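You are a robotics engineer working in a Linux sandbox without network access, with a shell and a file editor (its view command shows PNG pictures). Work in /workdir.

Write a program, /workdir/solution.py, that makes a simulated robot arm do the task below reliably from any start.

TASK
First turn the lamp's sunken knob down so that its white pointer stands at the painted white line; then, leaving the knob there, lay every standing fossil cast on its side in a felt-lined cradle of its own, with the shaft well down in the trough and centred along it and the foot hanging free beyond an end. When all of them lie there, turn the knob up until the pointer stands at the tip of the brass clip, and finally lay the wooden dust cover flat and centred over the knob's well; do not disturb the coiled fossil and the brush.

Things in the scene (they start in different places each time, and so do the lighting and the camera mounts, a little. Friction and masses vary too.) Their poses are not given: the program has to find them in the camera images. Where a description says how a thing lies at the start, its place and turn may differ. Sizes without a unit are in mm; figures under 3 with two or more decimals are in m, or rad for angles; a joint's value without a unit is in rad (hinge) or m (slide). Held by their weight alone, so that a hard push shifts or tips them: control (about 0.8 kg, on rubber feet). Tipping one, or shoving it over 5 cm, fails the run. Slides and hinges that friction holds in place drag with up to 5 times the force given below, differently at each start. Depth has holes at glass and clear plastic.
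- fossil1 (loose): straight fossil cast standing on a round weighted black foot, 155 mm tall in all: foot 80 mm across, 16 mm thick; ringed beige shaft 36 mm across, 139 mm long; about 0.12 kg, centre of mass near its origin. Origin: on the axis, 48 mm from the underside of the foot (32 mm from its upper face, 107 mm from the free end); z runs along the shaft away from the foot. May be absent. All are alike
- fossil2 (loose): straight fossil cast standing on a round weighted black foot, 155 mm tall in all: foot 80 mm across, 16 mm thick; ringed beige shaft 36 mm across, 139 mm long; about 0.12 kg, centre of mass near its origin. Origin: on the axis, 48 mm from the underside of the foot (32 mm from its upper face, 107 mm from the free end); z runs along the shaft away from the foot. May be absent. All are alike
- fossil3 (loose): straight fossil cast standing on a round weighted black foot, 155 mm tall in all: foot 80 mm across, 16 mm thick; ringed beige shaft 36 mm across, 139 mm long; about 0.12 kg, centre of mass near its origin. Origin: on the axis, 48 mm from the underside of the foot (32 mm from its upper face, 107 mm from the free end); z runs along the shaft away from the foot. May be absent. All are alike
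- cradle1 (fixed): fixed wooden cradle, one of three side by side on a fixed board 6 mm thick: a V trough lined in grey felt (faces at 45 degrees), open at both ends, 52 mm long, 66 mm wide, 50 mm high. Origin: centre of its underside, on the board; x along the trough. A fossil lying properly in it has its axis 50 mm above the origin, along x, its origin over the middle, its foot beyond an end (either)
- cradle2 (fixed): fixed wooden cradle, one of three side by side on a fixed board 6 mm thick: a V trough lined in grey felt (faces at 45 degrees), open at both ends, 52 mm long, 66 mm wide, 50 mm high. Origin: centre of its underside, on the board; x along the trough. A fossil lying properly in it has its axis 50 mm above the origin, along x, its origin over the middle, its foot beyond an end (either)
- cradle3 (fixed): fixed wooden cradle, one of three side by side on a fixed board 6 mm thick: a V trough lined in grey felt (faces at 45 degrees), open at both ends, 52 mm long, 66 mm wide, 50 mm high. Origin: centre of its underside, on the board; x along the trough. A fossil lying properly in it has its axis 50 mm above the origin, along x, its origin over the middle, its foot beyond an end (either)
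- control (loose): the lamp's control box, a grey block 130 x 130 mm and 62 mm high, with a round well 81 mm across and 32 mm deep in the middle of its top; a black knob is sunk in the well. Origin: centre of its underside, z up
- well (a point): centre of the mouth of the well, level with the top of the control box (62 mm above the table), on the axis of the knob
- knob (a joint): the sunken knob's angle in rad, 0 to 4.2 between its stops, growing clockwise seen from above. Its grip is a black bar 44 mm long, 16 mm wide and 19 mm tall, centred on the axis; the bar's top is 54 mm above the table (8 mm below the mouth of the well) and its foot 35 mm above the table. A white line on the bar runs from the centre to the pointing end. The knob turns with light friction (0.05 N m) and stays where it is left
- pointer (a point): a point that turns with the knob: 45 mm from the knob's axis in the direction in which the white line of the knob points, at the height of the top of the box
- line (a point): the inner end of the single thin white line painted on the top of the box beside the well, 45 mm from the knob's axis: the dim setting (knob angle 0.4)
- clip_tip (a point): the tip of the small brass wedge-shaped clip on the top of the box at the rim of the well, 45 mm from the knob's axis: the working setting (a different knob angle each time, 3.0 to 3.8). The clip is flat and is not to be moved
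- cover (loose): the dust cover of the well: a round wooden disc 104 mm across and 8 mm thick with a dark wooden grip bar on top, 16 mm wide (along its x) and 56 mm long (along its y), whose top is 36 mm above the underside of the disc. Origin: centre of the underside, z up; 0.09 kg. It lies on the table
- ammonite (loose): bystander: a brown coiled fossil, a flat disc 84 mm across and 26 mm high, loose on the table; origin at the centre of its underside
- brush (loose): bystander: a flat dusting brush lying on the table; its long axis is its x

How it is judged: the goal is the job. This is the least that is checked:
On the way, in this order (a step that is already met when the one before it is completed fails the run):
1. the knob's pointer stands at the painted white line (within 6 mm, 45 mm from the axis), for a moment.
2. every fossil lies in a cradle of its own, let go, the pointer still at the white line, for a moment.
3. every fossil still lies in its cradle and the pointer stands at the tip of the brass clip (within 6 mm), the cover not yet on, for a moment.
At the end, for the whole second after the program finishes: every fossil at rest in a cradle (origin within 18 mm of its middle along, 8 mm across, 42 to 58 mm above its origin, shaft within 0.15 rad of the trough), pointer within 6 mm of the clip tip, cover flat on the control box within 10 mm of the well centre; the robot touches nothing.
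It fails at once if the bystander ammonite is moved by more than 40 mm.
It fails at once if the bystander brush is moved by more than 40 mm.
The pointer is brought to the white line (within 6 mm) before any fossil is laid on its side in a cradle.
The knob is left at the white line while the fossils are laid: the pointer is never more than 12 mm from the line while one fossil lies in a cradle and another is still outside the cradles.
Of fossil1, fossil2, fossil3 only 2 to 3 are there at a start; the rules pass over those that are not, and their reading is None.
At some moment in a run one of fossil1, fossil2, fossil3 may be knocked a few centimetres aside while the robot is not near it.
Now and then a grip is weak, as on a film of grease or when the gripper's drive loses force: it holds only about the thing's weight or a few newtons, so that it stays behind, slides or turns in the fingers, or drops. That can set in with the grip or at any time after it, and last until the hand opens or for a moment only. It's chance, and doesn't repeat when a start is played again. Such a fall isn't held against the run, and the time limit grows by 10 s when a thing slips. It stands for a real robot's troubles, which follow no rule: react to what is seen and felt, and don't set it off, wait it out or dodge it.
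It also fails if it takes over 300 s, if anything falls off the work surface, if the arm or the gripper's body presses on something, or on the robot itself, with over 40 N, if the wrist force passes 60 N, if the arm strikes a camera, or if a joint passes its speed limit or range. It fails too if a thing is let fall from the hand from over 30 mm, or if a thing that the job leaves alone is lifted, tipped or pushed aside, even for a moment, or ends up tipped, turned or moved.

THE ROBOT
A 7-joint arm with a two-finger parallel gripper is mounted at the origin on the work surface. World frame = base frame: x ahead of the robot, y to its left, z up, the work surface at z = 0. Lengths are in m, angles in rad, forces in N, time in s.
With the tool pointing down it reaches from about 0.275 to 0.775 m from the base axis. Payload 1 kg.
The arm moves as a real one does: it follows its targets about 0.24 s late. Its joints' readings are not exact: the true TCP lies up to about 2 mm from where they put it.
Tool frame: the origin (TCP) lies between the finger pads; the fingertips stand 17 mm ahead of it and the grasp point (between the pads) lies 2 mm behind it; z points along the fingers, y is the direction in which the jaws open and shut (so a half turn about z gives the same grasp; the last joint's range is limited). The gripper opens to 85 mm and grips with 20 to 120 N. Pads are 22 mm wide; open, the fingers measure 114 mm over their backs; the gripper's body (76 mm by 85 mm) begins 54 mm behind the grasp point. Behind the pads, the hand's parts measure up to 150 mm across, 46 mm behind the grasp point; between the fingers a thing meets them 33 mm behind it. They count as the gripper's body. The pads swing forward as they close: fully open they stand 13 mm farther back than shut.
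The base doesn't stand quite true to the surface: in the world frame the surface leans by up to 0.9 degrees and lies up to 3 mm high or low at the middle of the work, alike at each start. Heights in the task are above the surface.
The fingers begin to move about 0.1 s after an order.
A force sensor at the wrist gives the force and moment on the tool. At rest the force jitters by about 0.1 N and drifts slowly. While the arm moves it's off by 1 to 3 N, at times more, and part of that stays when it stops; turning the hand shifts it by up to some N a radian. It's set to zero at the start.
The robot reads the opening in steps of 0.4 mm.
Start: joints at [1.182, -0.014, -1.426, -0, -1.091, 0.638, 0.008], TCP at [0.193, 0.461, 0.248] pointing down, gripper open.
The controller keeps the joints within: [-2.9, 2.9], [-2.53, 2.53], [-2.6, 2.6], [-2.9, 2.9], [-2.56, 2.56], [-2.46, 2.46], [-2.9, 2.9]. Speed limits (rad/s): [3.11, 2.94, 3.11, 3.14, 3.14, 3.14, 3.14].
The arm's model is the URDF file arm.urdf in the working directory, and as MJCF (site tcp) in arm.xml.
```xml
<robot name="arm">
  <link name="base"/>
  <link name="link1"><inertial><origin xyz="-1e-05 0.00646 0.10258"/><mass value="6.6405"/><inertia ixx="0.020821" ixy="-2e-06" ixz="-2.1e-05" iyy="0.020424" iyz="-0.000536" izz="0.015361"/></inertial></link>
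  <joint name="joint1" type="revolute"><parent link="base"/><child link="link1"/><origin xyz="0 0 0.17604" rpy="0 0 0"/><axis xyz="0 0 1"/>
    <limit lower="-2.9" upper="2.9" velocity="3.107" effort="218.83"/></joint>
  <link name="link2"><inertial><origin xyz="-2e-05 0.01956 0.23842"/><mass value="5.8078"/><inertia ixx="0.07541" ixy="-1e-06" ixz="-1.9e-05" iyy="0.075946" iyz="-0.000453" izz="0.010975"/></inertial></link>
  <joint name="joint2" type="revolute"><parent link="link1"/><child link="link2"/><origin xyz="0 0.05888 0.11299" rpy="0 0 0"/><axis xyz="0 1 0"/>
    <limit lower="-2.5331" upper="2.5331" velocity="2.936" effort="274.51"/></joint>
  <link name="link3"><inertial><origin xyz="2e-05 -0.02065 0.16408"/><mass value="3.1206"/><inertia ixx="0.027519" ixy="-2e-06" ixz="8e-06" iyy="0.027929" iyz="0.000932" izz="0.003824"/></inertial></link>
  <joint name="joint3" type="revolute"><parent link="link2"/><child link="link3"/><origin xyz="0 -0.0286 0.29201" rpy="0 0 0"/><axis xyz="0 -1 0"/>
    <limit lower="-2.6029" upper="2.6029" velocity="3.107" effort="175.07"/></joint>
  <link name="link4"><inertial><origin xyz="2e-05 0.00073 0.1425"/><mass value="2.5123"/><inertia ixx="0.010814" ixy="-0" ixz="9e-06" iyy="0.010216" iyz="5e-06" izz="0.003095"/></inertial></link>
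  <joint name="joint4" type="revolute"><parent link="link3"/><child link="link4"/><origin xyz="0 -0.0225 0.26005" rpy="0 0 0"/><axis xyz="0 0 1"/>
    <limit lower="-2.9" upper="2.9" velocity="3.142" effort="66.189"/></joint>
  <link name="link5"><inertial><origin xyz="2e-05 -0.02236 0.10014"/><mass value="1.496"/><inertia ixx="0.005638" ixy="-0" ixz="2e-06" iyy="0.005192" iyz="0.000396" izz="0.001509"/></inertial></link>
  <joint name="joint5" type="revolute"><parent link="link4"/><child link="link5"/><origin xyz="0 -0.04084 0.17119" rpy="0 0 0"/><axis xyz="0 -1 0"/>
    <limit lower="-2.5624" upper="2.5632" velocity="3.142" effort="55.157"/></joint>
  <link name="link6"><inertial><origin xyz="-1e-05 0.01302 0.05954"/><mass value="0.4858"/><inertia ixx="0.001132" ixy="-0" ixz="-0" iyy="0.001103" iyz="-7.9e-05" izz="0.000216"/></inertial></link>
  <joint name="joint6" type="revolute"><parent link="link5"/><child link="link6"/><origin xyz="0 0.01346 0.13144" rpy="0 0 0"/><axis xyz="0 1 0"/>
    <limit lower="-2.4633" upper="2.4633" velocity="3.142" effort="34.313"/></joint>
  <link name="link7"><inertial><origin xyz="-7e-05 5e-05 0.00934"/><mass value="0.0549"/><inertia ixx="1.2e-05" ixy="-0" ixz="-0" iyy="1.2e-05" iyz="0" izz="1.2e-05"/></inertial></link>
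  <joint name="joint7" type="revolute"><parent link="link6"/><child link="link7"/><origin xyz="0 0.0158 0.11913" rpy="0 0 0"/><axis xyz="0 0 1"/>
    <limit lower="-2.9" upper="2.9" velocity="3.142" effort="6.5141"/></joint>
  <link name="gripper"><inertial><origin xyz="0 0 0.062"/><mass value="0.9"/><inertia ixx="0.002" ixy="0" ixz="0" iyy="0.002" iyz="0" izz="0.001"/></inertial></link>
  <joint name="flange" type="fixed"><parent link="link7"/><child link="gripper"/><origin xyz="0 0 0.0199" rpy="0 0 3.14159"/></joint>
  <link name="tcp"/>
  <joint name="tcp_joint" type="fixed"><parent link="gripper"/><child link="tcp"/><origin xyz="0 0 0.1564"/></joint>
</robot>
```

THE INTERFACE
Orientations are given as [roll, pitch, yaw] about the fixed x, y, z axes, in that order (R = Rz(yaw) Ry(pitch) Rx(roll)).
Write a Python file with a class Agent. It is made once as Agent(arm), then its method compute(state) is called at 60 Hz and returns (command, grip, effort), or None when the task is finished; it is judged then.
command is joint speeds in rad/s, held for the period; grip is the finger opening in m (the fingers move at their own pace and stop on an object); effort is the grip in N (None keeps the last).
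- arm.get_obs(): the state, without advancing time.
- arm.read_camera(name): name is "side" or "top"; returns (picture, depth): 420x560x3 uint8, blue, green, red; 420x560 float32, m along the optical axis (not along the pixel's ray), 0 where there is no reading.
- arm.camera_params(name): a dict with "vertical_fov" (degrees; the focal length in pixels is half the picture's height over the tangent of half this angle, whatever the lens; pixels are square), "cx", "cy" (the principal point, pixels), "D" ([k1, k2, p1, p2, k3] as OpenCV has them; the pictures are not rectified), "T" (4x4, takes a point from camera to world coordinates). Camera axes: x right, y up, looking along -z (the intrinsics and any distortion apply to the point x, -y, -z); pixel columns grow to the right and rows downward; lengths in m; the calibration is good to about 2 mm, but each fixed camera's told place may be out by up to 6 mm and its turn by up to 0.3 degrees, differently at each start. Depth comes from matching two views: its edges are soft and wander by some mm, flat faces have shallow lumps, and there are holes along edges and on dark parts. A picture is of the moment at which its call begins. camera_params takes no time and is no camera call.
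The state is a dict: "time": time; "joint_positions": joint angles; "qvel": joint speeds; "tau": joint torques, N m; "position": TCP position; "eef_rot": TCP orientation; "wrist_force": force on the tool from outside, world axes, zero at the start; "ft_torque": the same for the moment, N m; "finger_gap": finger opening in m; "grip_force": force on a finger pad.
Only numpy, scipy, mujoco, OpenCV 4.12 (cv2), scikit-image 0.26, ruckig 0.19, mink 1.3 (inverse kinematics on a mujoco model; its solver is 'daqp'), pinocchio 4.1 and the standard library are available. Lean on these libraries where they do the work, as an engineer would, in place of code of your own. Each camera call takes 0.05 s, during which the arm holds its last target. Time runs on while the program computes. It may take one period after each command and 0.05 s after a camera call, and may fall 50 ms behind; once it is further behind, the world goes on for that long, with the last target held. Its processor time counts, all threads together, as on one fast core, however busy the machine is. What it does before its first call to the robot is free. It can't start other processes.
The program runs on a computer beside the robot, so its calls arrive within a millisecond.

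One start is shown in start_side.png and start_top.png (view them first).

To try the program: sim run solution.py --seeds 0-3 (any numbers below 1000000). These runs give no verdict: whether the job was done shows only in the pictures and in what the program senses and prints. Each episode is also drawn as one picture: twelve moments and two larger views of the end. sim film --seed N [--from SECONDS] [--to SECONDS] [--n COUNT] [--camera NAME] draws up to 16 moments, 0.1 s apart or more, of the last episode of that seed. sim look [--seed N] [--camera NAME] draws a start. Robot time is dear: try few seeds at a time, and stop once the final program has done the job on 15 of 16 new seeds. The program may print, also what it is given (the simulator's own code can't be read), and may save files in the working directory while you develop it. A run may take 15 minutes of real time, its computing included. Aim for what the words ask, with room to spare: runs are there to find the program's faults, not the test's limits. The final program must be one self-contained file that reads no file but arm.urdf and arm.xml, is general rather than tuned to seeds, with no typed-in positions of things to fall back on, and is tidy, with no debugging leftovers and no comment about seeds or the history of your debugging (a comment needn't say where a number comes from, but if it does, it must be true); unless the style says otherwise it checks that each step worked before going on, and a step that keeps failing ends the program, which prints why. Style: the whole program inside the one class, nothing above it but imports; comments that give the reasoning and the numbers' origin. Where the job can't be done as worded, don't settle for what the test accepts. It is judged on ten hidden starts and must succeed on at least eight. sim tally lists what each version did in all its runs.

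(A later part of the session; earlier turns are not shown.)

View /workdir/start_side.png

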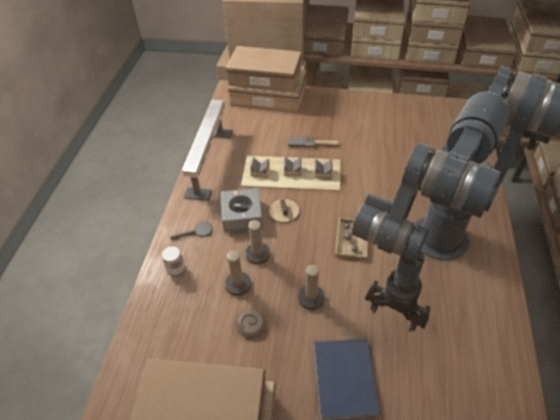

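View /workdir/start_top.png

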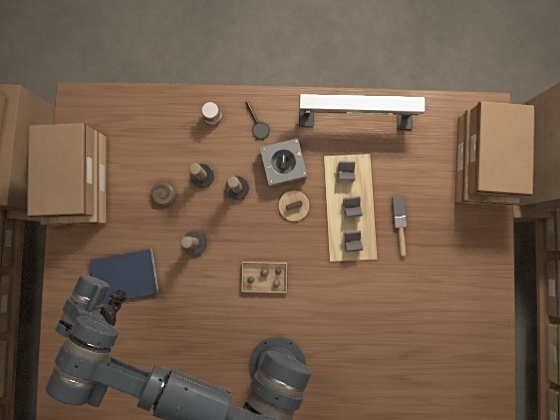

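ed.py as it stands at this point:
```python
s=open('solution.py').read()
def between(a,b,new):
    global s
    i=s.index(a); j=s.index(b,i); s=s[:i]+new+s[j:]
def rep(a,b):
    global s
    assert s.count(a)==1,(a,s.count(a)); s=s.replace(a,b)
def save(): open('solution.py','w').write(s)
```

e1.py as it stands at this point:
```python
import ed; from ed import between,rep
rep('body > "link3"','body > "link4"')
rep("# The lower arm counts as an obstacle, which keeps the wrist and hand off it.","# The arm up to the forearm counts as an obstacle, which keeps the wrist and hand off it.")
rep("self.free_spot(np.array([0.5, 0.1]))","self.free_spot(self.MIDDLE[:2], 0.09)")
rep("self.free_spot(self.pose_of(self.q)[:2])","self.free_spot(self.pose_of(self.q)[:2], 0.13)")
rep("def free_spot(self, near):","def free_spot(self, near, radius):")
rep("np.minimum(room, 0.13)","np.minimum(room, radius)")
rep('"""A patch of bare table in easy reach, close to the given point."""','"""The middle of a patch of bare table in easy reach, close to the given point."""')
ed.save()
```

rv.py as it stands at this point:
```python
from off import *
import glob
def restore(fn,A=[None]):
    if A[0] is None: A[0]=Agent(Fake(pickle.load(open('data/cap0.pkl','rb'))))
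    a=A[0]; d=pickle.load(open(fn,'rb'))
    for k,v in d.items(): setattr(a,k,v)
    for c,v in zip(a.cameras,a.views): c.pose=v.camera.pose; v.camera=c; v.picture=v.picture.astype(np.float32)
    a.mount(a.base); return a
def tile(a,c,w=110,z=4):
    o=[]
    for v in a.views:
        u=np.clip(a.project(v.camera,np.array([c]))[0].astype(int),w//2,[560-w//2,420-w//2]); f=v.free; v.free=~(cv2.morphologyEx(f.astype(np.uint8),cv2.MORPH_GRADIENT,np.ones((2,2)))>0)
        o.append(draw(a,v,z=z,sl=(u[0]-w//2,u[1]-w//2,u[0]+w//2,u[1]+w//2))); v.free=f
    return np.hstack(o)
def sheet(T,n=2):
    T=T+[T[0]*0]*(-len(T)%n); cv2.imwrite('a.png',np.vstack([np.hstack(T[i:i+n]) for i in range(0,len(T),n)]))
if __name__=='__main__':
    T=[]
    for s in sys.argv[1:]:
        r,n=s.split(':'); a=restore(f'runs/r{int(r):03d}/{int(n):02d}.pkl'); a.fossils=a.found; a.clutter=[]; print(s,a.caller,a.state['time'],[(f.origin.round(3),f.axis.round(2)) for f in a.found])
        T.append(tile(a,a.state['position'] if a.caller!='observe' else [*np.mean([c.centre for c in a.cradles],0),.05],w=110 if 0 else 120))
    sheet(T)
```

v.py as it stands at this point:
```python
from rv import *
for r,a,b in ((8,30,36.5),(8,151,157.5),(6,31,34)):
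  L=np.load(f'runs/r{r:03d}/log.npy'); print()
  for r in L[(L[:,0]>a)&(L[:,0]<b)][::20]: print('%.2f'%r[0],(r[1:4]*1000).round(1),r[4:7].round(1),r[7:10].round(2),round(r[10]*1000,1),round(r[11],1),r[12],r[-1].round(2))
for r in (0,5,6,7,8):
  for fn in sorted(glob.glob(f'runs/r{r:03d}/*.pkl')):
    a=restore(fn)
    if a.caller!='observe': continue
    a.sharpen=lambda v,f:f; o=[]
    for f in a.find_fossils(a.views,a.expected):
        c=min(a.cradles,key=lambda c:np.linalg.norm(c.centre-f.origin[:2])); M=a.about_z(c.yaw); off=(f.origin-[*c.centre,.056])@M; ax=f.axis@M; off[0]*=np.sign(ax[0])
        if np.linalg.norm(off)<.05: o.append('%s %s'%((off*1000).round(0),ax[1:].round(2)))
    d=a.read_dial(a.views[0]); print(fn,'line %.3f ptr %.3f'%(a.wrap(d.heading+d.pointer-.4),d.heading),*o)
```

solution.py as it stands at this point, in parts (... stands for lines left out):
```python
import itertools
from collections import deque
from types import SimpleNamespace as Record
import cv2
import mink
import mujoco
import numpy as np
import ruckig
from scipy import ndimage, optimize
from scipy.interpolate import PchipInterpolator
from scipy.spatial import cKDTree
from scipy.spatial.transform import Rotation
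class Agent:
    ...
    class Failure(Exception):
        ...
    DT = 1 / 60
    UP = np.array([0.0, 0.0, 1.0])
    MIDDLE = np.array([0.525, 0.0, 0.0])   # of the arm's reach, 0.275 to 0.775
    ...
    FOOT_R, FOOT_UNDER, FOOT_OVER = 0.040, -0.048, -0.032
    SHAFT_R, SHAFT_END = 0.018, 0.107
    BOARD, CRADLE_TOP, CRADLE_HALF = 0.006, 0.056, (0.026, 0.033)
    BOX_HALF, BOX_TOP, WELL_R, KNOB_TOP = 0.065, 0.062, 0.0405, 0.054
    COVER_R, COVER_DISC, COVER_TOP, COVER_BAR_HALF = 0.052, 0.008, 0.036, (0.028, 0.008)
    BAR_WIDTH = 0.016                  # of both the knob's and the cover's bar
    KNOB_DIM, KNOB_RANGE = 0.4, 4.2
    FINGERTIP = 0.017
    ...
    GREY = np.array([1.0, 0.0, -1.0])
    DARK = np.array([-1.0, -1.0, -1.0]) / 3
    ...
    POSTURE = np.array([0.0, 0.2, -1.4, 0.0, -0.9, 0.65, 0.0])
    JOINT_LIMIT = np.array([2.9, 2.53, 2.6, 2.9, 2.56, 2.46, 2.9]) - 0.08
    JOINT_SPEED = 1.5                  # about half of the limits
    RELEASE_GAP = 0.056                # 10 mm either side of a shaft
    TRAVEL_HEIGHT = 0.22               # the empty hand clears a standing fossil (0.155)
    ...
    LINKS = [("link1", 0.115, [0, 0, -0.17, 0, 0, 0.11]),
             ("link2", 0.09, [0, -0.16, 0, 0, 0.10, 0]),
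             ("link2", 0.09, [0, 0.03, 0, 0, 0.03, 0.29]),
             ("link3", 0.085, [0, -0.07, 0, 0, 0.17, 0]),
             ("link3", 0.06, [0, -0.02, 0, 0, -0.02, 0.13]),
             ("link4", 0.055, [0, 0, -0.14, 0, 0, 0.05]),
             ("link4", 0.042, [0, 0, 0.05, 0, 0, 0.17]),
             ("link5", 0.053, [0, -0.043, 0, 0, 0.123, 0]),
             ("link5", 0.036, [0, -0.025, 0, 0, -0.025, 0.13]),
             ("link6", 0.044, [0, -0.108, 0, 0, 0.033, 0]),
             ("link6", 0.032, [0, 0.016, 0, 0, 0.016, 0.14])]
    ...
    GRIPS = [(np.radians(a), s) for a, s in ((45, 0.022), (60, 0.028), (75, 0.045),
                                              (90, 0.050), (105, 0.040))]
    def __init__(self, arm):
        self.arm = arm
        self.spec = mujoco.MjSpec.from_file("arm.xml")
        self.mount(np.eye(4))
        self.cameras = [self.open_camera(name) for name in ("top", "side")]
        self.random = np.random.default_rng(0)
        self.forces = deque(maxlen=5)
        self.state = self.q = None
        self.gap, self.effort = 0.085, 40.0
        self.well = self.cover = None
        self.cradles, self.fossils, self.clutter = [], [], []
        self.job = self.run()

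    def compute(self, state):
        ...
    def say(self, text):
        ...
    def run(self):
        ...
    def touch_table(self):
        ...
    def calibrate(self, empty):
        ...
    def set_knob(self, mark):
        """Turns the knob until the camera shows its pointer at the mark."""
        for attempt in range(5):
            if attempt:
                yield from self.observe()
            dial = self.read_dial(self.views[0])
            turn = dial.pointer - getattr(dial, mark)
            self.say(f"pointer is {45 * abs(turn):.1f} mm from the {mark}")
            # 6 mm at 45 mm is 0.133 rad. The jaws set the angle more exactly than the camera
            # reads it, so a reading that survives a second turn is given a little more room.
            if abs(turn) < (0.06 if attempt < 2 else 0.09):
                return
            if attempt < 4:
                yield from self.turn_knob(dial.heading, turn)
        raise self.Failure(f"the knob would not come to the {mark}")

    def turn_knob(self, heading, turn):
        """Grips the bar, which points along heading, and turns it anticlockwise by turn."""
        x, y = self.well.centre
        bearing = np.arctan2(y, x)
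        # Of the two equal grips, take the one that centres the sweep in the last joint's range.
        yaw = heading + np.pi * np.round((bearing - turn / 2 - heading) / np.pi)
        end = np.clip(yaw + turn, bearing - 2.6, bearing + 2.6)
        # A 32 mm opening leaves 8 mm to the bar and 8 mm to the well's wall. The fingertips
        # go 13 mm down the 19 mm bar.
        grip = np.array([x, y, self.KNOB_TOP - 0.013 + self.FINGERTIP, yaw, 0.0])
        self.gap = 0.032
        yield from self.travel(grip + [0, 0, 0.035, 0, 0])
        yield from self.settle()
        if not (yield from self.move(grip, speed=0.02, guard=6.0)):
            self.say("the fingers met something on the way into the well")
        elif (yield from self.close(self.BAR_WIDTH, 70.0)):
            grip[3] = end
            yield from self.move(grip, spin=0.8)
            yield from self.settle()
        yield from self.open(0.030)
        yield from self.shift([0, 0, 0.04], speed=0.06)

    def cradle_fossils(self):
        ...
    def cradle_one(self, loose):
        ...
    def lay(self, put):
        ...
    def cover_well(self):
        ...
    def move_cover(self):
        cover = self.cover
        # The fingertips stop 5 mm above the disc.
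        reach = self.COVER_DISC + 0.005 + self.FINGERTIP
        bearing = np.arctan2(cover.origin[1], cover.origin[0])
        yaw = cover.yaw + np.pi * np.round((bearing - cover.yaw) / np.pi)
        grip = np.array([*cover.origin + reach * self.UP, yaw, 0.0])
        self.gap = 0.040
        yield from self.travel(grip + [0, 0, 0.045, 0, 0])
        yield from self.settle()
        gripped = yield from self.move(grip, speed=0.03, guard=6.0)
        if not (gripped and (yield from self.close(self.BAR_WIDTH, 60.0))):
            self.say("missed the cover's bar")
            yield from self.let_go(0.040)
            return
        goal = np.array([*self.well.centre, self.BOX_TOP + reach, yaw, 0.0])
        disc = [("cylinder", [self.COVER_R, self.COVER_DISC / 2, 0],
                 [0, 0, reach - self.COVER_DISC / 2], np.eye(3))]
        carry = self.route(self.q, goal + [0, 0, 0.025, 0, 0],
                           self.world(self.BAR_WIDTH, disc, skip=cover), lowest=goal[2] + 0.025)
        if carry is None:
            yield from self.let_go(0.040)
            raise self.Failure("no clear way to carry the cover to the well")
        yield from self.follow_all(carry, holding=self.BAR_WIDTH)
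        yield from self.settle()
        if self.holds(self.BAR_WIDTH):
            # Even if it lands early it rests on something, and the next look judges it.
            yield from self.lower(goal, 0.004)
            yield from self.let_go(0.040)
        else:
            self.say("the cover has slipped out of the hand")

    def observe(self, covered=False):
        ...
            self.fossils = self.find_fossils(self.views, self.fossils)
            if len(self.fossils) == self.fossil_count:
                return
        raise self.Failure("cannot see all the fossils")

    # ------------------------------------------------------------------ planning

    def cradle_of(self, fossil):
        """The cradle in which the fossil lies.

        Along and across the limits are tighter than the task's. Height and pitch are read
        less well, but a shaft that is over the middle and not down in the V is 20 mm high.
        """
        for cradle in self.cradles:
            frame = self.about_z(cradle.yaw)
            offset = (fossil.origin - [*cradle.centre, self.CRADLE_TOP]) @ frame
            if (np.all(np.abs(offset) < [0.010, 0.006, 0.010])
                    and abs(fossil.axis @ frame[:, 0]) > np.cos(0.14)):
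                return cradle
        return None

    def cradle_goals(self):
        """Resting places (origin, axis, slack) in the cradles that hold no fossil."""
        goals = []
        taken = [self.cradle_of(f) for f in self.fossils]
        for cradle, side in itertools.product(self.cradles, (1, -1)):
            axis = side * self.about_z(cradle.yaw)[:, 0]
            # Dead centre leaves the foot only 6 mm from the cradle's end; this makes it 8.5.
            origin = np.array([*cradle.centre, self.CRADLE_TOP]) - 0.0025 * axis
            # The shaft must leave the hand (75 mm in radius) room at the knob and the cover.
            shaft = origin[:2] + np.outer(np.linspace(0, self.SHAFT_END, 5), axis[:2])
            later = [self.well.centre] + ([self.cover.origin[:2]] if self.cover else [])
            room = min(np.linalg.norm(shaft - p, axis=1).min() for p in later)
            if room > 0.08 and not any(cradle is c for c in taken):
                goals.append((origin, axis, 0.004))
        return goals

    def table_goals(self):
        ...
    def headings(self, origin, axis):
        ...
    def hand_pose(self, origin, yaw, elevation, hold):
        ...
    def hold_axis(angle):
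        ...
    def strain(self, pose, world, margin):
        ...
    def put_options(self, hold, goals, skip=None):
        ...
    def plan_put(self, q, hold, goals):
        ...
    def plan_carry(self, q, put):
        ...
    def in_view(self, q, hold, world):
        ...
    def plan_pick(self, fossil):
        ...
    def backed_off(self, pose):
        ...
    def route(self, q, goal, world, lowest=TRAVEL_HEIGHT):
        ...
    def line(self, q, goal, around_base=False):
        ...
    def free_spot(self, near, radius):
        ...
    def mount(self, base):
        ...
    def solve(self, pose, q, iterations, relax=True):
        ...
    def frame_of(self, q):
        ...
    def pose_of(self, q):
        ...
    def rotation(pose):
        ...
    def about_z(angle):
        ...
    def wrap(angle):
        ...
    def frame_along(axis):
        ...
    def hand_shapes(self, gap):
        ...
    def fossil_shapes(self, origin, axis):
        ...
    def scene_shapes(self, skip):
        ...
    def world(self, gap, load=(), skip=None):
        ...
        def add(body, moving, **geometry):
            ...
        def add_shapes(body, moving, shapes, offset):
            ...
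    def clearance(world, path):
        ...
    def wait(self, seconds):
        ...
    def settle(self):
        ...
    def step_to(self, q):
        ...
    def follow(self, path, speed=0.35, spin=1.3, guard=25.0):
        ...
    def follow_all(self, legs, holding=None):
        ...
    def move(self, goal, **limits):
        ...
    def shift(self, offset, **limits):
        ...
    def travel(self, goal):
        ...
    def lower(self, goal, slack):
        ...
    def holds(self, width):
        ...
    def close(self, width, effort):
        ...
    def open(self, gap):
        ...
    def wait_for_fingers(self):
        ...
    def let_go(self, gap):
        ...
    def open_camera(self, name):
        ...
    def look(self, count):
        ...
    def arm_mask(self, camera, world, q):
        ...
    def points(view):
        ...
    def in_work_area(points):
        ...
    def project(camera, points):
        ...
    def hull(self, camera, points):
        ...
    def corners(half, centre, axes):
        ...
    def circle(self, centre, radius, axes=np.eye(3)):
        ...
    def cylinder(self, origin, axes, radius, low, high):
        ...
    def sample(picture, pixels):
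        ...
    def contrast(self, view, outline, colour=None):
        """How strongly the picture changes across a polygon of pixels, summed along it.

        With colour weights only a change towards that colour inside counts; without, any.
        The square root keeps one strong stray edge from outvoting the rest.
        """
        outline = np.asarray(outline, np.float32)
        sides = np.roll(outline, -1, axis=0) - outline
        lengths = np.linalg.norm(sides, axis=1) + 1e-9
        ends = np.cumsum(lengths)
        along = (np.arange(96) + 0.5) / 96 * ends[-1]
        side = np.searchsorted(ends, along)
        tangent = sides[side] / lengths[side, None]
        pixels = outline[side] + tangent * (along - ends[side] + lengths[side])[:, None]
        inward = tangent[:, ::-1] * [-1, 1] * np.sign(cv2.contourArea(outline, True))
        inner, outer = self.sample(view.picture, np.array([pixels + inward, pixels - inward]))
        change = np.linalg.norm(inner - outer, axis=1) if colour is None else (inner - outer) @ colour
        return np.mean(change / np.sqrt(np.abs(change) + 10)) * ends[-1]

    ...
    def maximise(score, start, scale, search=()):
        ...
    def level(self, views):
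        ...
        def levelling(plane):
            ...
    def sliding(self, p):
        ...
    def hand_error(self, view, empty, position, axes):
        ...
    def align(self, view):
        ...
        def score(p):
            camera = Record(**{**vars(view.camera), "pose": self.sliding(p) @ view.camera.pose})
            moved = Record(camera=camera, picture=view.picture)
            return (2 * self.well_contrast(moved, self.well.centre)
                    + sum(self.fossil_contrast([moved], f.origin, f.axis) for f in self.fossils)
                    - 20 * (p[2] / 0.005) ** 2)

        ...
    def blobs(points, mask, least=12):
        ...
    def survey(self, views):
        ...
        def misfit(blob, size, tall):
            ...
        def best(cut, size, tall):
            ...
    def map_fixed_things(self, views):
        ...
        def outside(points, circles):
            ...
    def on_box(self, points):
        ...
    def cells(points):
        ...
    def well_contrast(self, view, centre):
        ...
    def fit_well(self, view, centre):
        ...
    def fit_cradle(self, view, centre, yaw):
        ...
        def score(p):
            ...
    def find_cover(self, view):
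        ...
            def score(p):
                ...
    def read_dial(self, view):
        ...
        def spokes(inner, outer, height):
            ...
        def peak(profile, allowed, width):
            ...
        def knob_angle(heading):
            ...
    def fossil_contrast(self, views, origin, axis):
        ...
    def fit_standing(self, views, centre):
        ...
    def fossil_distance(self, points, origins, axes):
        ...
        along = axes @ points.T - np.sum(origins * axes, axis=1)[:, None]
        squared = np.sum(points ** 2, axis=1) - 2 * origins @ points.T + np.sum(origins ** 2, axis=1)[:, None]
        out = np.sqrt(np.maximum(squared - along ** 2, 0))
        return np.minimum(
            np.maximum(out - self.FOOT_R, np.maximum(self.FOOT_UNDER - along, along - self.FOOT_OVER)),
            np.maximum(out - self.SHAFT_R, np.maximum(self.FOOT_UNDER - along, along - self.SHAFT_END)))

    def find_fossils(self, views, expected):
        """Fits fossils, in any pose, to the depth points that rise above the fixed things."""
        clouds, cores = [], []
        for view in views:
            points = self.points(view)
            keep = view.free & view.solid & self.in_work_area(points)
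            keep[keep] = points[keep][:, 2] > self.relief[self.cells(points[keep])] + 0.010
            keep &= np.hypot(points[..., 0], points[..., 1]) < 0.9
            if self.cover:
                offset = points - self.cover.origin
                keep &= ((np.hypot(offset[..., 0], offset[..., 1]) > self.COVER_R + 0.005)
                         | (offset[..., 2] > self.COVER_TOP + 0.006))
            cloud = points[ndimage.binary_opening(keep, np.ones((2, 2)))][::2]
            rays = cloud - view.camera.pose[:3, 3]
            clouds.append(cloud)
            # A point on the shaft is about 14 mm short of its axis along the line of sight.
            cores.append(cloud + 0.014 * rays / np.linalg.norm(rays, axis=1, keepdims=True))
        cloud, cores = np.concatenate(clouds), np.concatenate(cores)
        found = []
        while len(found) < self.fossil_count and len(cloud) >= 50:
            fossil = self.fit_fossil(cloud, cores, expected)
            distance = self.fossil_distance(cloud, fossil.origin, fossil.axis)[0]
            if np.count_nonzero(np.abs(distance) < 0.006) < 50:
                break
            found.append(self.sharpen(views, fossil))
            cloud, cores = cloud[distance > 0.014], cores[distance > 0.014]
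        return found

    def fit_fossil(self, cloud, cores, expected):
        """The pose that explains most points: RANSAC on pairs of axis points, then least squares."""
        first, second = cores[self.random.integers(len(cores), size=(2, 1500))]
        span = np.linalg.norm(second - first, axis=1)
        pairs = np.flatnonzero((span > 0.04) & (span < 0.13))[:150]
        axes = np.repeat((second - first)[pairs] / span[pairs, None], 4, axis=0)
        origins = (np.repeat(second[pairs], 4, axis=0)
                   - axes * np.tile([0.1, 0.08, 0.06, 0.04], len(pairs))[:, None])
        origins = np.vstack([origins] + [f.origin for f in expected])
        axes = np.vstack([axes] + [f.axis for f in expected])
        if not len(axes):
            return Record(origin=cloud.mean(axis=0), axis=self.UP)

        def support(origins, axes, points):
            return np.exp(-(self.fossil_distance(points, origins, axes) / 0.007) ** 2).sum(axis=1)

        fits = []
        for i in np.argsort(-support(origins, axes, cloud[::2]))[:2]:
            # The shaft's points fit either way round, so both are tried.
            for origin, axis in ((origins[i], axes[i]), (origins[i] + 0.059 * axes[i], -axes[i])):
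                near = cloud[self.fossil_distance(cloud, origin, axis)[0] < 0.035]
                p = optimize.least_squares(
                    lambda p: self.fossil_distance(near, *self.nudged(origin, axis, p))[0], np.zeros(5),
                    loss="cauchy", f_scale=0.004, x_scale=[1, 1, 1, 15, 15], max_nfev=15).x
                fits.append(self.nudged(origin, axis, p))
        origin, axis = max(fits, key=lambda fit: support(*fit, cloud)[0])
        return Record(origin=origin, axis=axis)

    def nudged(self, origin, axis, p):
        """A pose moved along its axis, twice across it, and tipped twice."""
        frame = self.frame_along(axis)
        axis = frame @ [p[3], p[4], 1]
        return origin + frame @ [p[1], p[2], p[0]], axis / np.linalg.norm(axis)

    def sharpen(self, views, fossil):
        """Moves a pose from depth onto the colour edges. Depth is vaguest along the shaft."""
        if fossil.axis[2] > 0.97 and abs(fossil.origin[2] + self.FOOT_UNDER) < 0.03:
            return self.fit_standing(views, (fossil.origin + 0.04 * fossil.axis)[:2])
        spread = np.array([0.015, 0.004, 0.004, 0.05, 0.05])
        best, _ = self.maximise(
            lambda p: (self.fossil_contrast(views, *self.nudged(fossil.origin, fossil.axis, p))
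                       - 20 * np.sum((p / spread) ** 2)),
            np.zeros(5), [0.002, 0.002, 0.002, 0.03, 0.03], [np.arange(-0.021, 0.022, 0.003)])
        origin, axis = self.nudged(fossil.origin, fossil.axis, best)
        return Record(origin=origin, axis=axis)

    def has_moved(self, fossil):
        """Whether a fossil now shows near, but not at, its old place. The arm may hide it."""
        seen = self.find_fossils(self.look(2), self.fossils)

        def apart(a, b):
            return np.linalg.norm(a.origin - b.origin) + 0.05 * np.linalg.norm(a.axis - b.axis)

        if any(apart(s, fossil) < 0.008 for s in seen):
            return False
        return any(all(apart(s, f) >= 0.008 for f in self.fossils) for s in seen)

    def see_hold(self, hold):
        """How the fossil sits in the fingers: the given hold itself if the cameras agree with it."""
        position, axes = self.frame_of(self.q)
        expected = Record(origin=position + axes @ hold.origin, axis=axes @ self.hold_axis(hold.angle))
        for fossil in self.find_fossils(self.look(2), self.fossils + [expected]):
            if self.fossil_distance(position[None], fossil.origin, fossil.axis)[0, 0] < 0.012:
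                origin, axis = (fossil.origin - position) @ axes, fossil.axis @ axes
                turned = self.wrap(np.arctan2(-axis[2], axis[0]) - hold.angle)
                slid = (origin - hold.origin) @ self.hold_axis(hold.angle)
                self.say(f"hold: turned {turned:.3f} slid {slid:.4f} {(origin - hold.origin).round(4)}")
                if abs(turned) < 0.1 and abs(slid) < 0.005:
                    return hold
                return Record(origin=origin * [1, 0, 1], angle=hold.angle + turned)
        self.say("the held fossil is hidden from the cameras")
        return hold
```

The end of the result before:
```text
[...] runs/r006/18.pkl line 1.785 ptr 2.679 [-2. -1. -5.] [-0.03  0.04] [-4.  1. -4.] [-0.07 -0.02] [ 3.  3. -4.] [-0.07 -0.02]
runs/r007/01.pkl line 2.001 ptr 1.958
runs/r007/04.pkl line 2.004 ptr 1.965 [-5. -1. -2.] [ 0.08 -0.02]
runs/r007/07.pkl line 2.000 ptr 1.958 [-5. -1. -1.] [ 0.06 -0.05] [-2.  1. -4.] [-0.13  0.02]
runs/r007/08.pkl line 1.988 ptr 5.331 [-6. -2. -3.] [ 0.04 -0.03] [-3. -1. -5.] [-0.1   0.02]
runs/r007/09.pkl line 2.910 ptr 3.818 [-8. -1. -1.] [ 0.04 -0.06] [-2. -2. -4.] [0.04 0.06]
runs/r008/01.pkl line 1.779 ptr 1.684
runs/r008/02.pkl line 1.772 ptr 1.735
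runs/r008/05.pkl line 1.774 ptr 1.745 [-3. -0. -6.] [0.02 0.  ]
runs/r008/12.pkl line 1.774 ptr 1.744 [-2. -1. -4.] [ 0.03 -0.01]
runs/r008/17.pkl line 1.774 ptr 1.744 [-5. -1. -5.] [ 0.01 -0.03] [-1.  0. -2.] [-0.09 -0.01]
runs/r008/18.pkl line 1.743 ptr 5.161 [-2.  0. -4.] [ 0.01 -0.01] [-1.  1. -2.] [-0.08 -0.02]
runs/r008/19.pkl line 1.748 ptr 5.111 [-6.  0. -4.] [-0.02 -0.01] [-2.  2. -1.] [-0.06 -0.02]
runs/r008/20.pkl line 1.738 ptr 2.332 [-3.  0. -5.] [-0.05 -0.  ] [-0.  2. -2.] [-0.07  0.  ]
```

```bash
cd /workdir; cat > e1.py <<'E'
import ed; from ed import between,rep
rep("""        return np.mean(change / np.sqrt(np.abs(change) + 10)) * ends[-1]""",
"""        columns, rows = np.clip(pixels, 0, [559, 419]).astype(int).T
        return np.mean(view.free[rows, columns] * change / np.sqrt(np.abs(change) + 10)) * ends[-1]""")
rep("moved = Record(camera=camera, picture=view.picture)","moved = Record(camera=camera, picture=view.picture, free=view.free)")
rep('''    def find_fossils(self, views, expected):
        """Fits fossils, in any pose, to the depth points that rise above the fixed things."""
''','''    def support(self, points, origins, axes):
        """How many of the points each fossil pose explains, to depth's few mm."""
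        return np.exp(-(self.fossil_distance(points, origins, axes) / 0.007) ** 2).sum(axis=1)

    def loose_points(self, views):
        """Depth points above the fixed things and the cover, and the same pushed into a shaft."""
''')
rep('''        cloud, cores = np.concatenate(clouds), np.concatenate(cores)
        found = []
''','''        return np.concatenate(clouds), np.concatenate(cores)

    def find_fossils(self, views, expected):
        """Finds the fossils in any pose, best supported first."""
        cloud, cores = self.loose_points(views)
        found = []
''')
between("\n        def support(origins","        fits = []","")
rep("np.argsort(-support(origins, axes, cloud[::2]))","np.argsort(-self.support(cloud[::2], origins, axes))")
rep("support(*fit, cloud)[0]","self.support(cloud, *fit)[0]")
between("    def sharpen","    def has_moved",'''    def sharpen(self, views, fossil):
        """Moves a pose from depth onto the colour edges. Depth is vaguest along the shaft.

        A fossil can only rest near upright on the table by standing flat, and near a
        trough's axis by lying in the V, so there fewer unknowns are left to fit.
        """
        if fossil.axis[2] > 0.97 and abs(fossil.origin[2] + self.FOOT_UNDER) < 0.03:
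            return self.fit_standing(views, (fossil.origin + 0.04 * fossil.axis)[:2])
        origin, axis, unknowns = fossil.origin, fossil.axis, 5
        cradle = self.cradle_of(fossil, along=0.025)
        if cradle:
            trough, middle = self.about_z(cradle.yaw)[:, 0], np.array([*cradle.centre, self.CRADLE_TOP])
            origin = middle + trough * ((origin - middle) @ trough)
            axis, unknowns = trough * np.sign(axis @ trough), 1
        spread = np.array([0.015, 0.004, 0.004, 0.05, 0.05])

        def pose(u):
            return self.nudged(origin, axis, np.pad(u, (0, 5 - unknowns)) * spread)

        best, _ = self.maximise(lambda u: self.fossil_contrast(views, *pose(u)) - 20 * u @ u,
                                np.zeros(unknowns), [0.15, 0.5, 0.5, 0.5, 0.5][:unknowns],
                                [np.arange(-1.4, 1.41, 0.2)])
        origin, axis = pose(best)
        return Record(origin=origin, axis=axis)

''')
between("    def cradle_of","    def cradle_goals",'''    def cradle_of(self, fossil, along=0.010):
        """The cradle in which the fossil lies, at most so far from its middle.

        The other limits only allow for depth's errors: a fossil that is not down in the V
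        rests on its foot's rim, 31 mm higher, or lies across.
        """
        for cradle in self.cradles:
            frame = self.about_z(cradle.yaw)
            offset = (fossil.origin - [*cradle.centre, self.CRADLE_TOP]) @ frame
            if (np.all(np.abs(offset) < [along, 0.008, 0.011])
                    and abs(fossil.axis @ frame[:, 0]) > np.cos(0.2)):
                return cradle
        return None

''')
i=ed.s.index("    def see_hold"); ed.s=ed.s[:i]+'''    def see_hold(self, hold):
        """How the fossil sits in the fingers: the given hold itself if the cameras agree with it.

        Between flat pads the shaft can only turn about the jaws' axis and slide. Depth finds
        both roughly; colour edges refine them, with a few mm of play for the arm's own error.
        """
        views = self.look(2)
        position, axes = self.frame_of(self.q)
        cloud = self.loose_points(views)[0]
        cloud = cloud[np.linalg.norm(cloud - position, axis=1) < 0.17]
        for other in self.fossils:
            cloud = cloud[self.fossil_distance(cloud, other.origin, other.axis)[0] > 0.014]

        def in_hand(angle, reach, across=0.0, sideways=0.0):
            axis = self.hold_axis(angle)
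            return across * self.hold_axis(angle + np.pi / 2) - reach * axis + [0, sideways, 0], axis

        def placed(p):
            origin, axis = in_hand(*p)
            return position + axes @ origin, axes @ axis

        def score(p):
            return (self.fossil_contrast(views, *placed(p)) + self.support(cloud, *placed(p))[0]
                    - 15 * np.sum((p[2:] / 0.003) ** 2))

        reach = -hold.origin @ self.hold_axis(hold.angle)
        grid = list(itertools.product(hold.angle + np.arange(-1.8, 1.81, 0.06),
                                      np.arange(0.02, self.SHAFT_END + 0.011, 0.006)))
        support = self.support(cloud, *np.swapaxes([placed(p) for p in grid], 0, 1))
        if support.max() < 30:
            self.say("the held fossil is hidden from the cameras")
            return hold
        best, _ = self.maximise(score, [*grid[np.argmax(support)], 0, 0], [0.04, 0.002, 0.002, 0.002],
                                [[-0.06, 0, 0.06], np.arange(-0.018, 0.019, 0.003)])
        self.say(f"hold: turned {best[0] - hold.angle:.3f} slid {best[1] - reach:.4f} {best[2:].round(4)} {support.max():.0f}")
        if abs(best[0] - hold.angle) < 0.11 and abs(best[1] - reach) < 0.006:
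            return hold
        return Record(origin=in_hand(*best[:3])[0], angle=best[0])
'''
rep("goals.append((origin, axis, 0.004))","goals.append((origin, axis, 0.006))")
rep("self.close(self.BAR_WIDTH, 70.0)):\n            grip[3] = end\n            yield from self.move(grip, spin=0.8)\n            yield from self.settle()\n",
"""self.close(self.BAR_WIDTH, 50.0)):
            grip[3] = end
            yield from self.move(grip, spin=0.9)
            yield from self.settle()
            # The bar lags a little in the loaded pads; a fresh squeeze squares it to them.
            yield from self.open(0.022)
            yield from self.close(self.BAR_WIDTH, 50.0)
""")
between("        for attempt in range(5):\n            if attempt:","    def turn_knob",'''        for attempt in range(5):
            dial = self.read_dial(self.views[0])
            turn = dial.pointer - getattr(dial, mark)
            self.say(f"pointer is {45 * abs(turn):.1f} mm from the {mark}")
            # 6 mm at 45 mm is 0.133 rad. The jaws set the angle more exactly than the camera
            # reads it, so a reading that survives a second turn is given a little more room.
            if abs(turn) < (0.06 if attempt < 2 else 0.09):
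                return
            if attempt < 4:
                before = self.well.centre
                yield from self.turn_knob(dial.heading, turn)
                yield from self.observe()
                # The box gives way to where the fingers really are, which shows the arm's error.
                self.arm_error = np.clip(self.arm_error + self.well.centre - before, -0.003, 0.003)
        raise self.Failure(f"the knob would not come to the {mark}")

''')
rep("        x, y = self.well.centre\n","        x, y = self.well.centre - self.arm_error\n")
rep("goal = np.array([*self.well.centre, self.BOX_TOP + reach, yaw, 0.0])","goal = np.array([*self.well.centre, self.BOX_TOP + reach, yaw, 0.0])")
rep("        self.well = self.cover = None\n","        self.well = self.cover = None\n        self.arm_error = np.zeros(2)\n")
ed.save()
E
python3 e1.py; cat > v.py <<'E'
from rv import *
for r in (0,5,6,7,8):
  prev=None
  for fn in sorted(glob.glob(f'runs/r{r:03d}/*.pkl')):
    a=restore(fn); a.look=lambda n:a.views
    if a.caller=='see_hold':
        if prev!='see_hold':
            p,R=a.frame_of(a.q); e=a.expected[-1]; ax=e.axis@R; hold=Record(origin=(e.origin-p)@R,angle=np.arctan2(-ax[2],ax[0]))
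        t=time.process_time(); print(fn,end=' '); a.see_hold(hold); dt=time.process_time()-t
    prev=a.caller
    if a.caller=='observe':
      o=[]
      for f in a.find_fossils(a.views,a.expected):
        c=min(a.cradles,key=lambda c:np.linalg.norm(c.centre-f.origin[:2])); M=a.about_z(c.yaw); off=(f.origin-[*c.centre,.056])@M; ax=f.axis@M; off[0]*=np.sign(ax[0])
        if np.linalg.norm(off)<.05: o.append('%s'%((off*1000).round(1)))
      if o: print('    ',*o)
print(dt)
E
python3 v.py
```

```text
     [  0.  -12.1  -8. ] [ 0.   1.1 -8. ] [ 0.  -4.1 -8. ]
     [  0.  -12.2  -8. ] [ 0.   1.2 -8. ] [ 0.  -4.2 -8. ]
     [ 0.   1.3 -8. ] [ 0.  -4.1 -8. ]
runs/r000/05.pkl [ 75.0 s] hold: turned -0.027 slid -0.0027 [-0.0011  0.0007] 31
     [ 0.   1.3 -8. ] [-1.3 -0.   0. ]
runs/r000/08.pkl [ 99.5 s] the held fossil is hidden from the cameras
     [-0.7  0.   0. ] [-1.2 -0.   0. ]
     [-0.7  0.   0. ] [-1.4 -0.   0. ] [ 0.  47.5 -8. ]
runs/r000/13.pkl [140.4 s] the held fossil is hidden from the cameras
     [-0.5 -0.   0. ] [-0.5 -0.   0. ] [-1.3  0.   0. ]
     [-0.7  0.   0. ] [-1.4  0.   0. ] [-0.6 -0.   0. ]
     [-0.2  0.   0. ] [-0.5 -0.   0. ] [-1.5 -0.   0. ]
     [-0.7  0.   0. ] [-0.4 -0.   0. ] [-1.3  0.   0. ]
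     [  0.  -21.5  -8. ]
runs/r005/03.pkl [ 53.1 s] hold: turned 0.003 slid -0.0008 [-0.0013 -0.0037] 144
     [  0.  -21.4  -8. ] [-2.1 -0.   0. ]
runs/r005/06.pkl [ 79.2 s] hold: turned -0.006 slid 0.0006 [ 0.0009 -0.0002] 247
     [-5.8  0.   0. ] [-2.  0.  0.]
     [-5.6  0.   0. ] [-2.1  0.   0. ]
     [-5.5 -0.   0. ] [-2. -0.  0.]
     [ 0.   1.8 -8. ]
runs/r006/03.pkl [ 53.2 s] hold: turned -0.066 slid -0.0016 [-0.0006  0.0022] 99
runs/r006/04.pkl [ 55.0 s] hold: turned -0.104 slid -0.0076 [0.0001 0.0022] 117
runs/r006/05.pkl [ 56.9 s] hold: turned -0.029 slid -0.0007 [0.0003 0.0027] 153
runs/r006/06.pkl [ 60.4 s] hold: turned 0.007 slid 0.0033 [ 0.0014 -0.0016] 117
     [ 0.   1.8 -8. ] [  0.  -43.2  -8. ]
runs/r006/09.pkl [ 86.8 s] hold: turned -0.080 slid -0.0021 [-0.0001  0.0017] 105
     [  0.  -43.5  -8. ] [ 0.   1.8 -8. ] [-1.9  0.   0. ]
runs/r006/12.pkl [112.1 s] hold: turned -0.075 slid -0.0032 [0.0021 0.0021] 88
     [  0.  -43.3  -8. ] [-2. -0.  0.] [-1.7  0.   0. ]
runs/r006/15.pkl [138.1 s] hold: turned -0.008 slid 0.0007 [ 0.0005 -0.0005] 183
     [-2.1 -0.   0. ] [-1.8  0.   0. ] [-4.8  0.   0. ]
     [-1.8 -0.   0. ] [-1.8  0.   0. ] [-4.8  0.   0. ]
     [-2. -0.  0.] [-1.8 -0.   0. ] [-4.9  0.   0. ]
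     [-0.  33.3 -8. ]
runs/r007/03.pkl [ 53.5 s] hold: turned -0.085 slid -0.0030 [-0.0003  0.0012] 104
     [-3.3 -0.   0. ] [-0.  33.3 -8. ]
runs/r007/06.pkl [ 78.9 s] hold: turned 0.009 slid 0.0019 [ 0.0015 -0.0012] 202
     [-3.3  0.   0. ] [-5.6 -0.   0. ]
     [-3.3 -0.   0. ] [-5.6 -0.   0. ]
     [-3.4  0.   0. ] [-5.4 -0.   0. ]
     [-0.  36.4 -8. ]
     [-0.  36.5 -8. ]
runs/r008/04.pkl [ 69.0 s] hold: turned -0.081 slid -0.0032 [0.0001 0.0018] 113
     [-0.  36.5 -8. ] [-1.8  0.   0. ]
runs/r008/07.pkl [ 94.2 s] hold: turned -0.049 slid -0.0002 [-0.0003  0.0012] 76
runs/r008/08.pkl [ 96.0 s] hold: turned 0.003 slid 0.0009 [0.0004 0.0018] 91
runs/r008/09.pkl [ 97.8 s] hold: turned -0.102 slid -0.0007 [-0.0006  0.0009] 67
runs/r008/10.pkl [100.7 s] hold: turned -0.009 slid -0.0000 [0.0005 0.0013] 124
runs/r008/11.pkl [104.0 s] hold: turned -0.019 slid 0.0010 [ 0.0018 -0.0014] 152
     [-1.8 -0.   0. ] [-0.  43.6 -8. ]
runs/r008/14.pkl [128.7 s] hold: turned -0.010 slid 0.0027 [0.0015 0.0006] 187
runs/r008/15.pkl [130.1 s] hold: turned -0.012 slid 0.0030 [0.0019 0.0006] 180
runs/r008/16.pkl [131.4 s] hold: turned -0.021 slid 0.0032 [0.0024 0.0003] 190
     [-1.9 -0.   0. ] [-5.4  0.   0. ]
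     [-1.8 -0.   0. ] [-5.3 -0.   0. ]
     [-1.6  0.   0. ] [-4.9  0.   0. ]
     [-1.6  0.   0. ] [-5.2  0.   0. ]
0.16955757000000204
```

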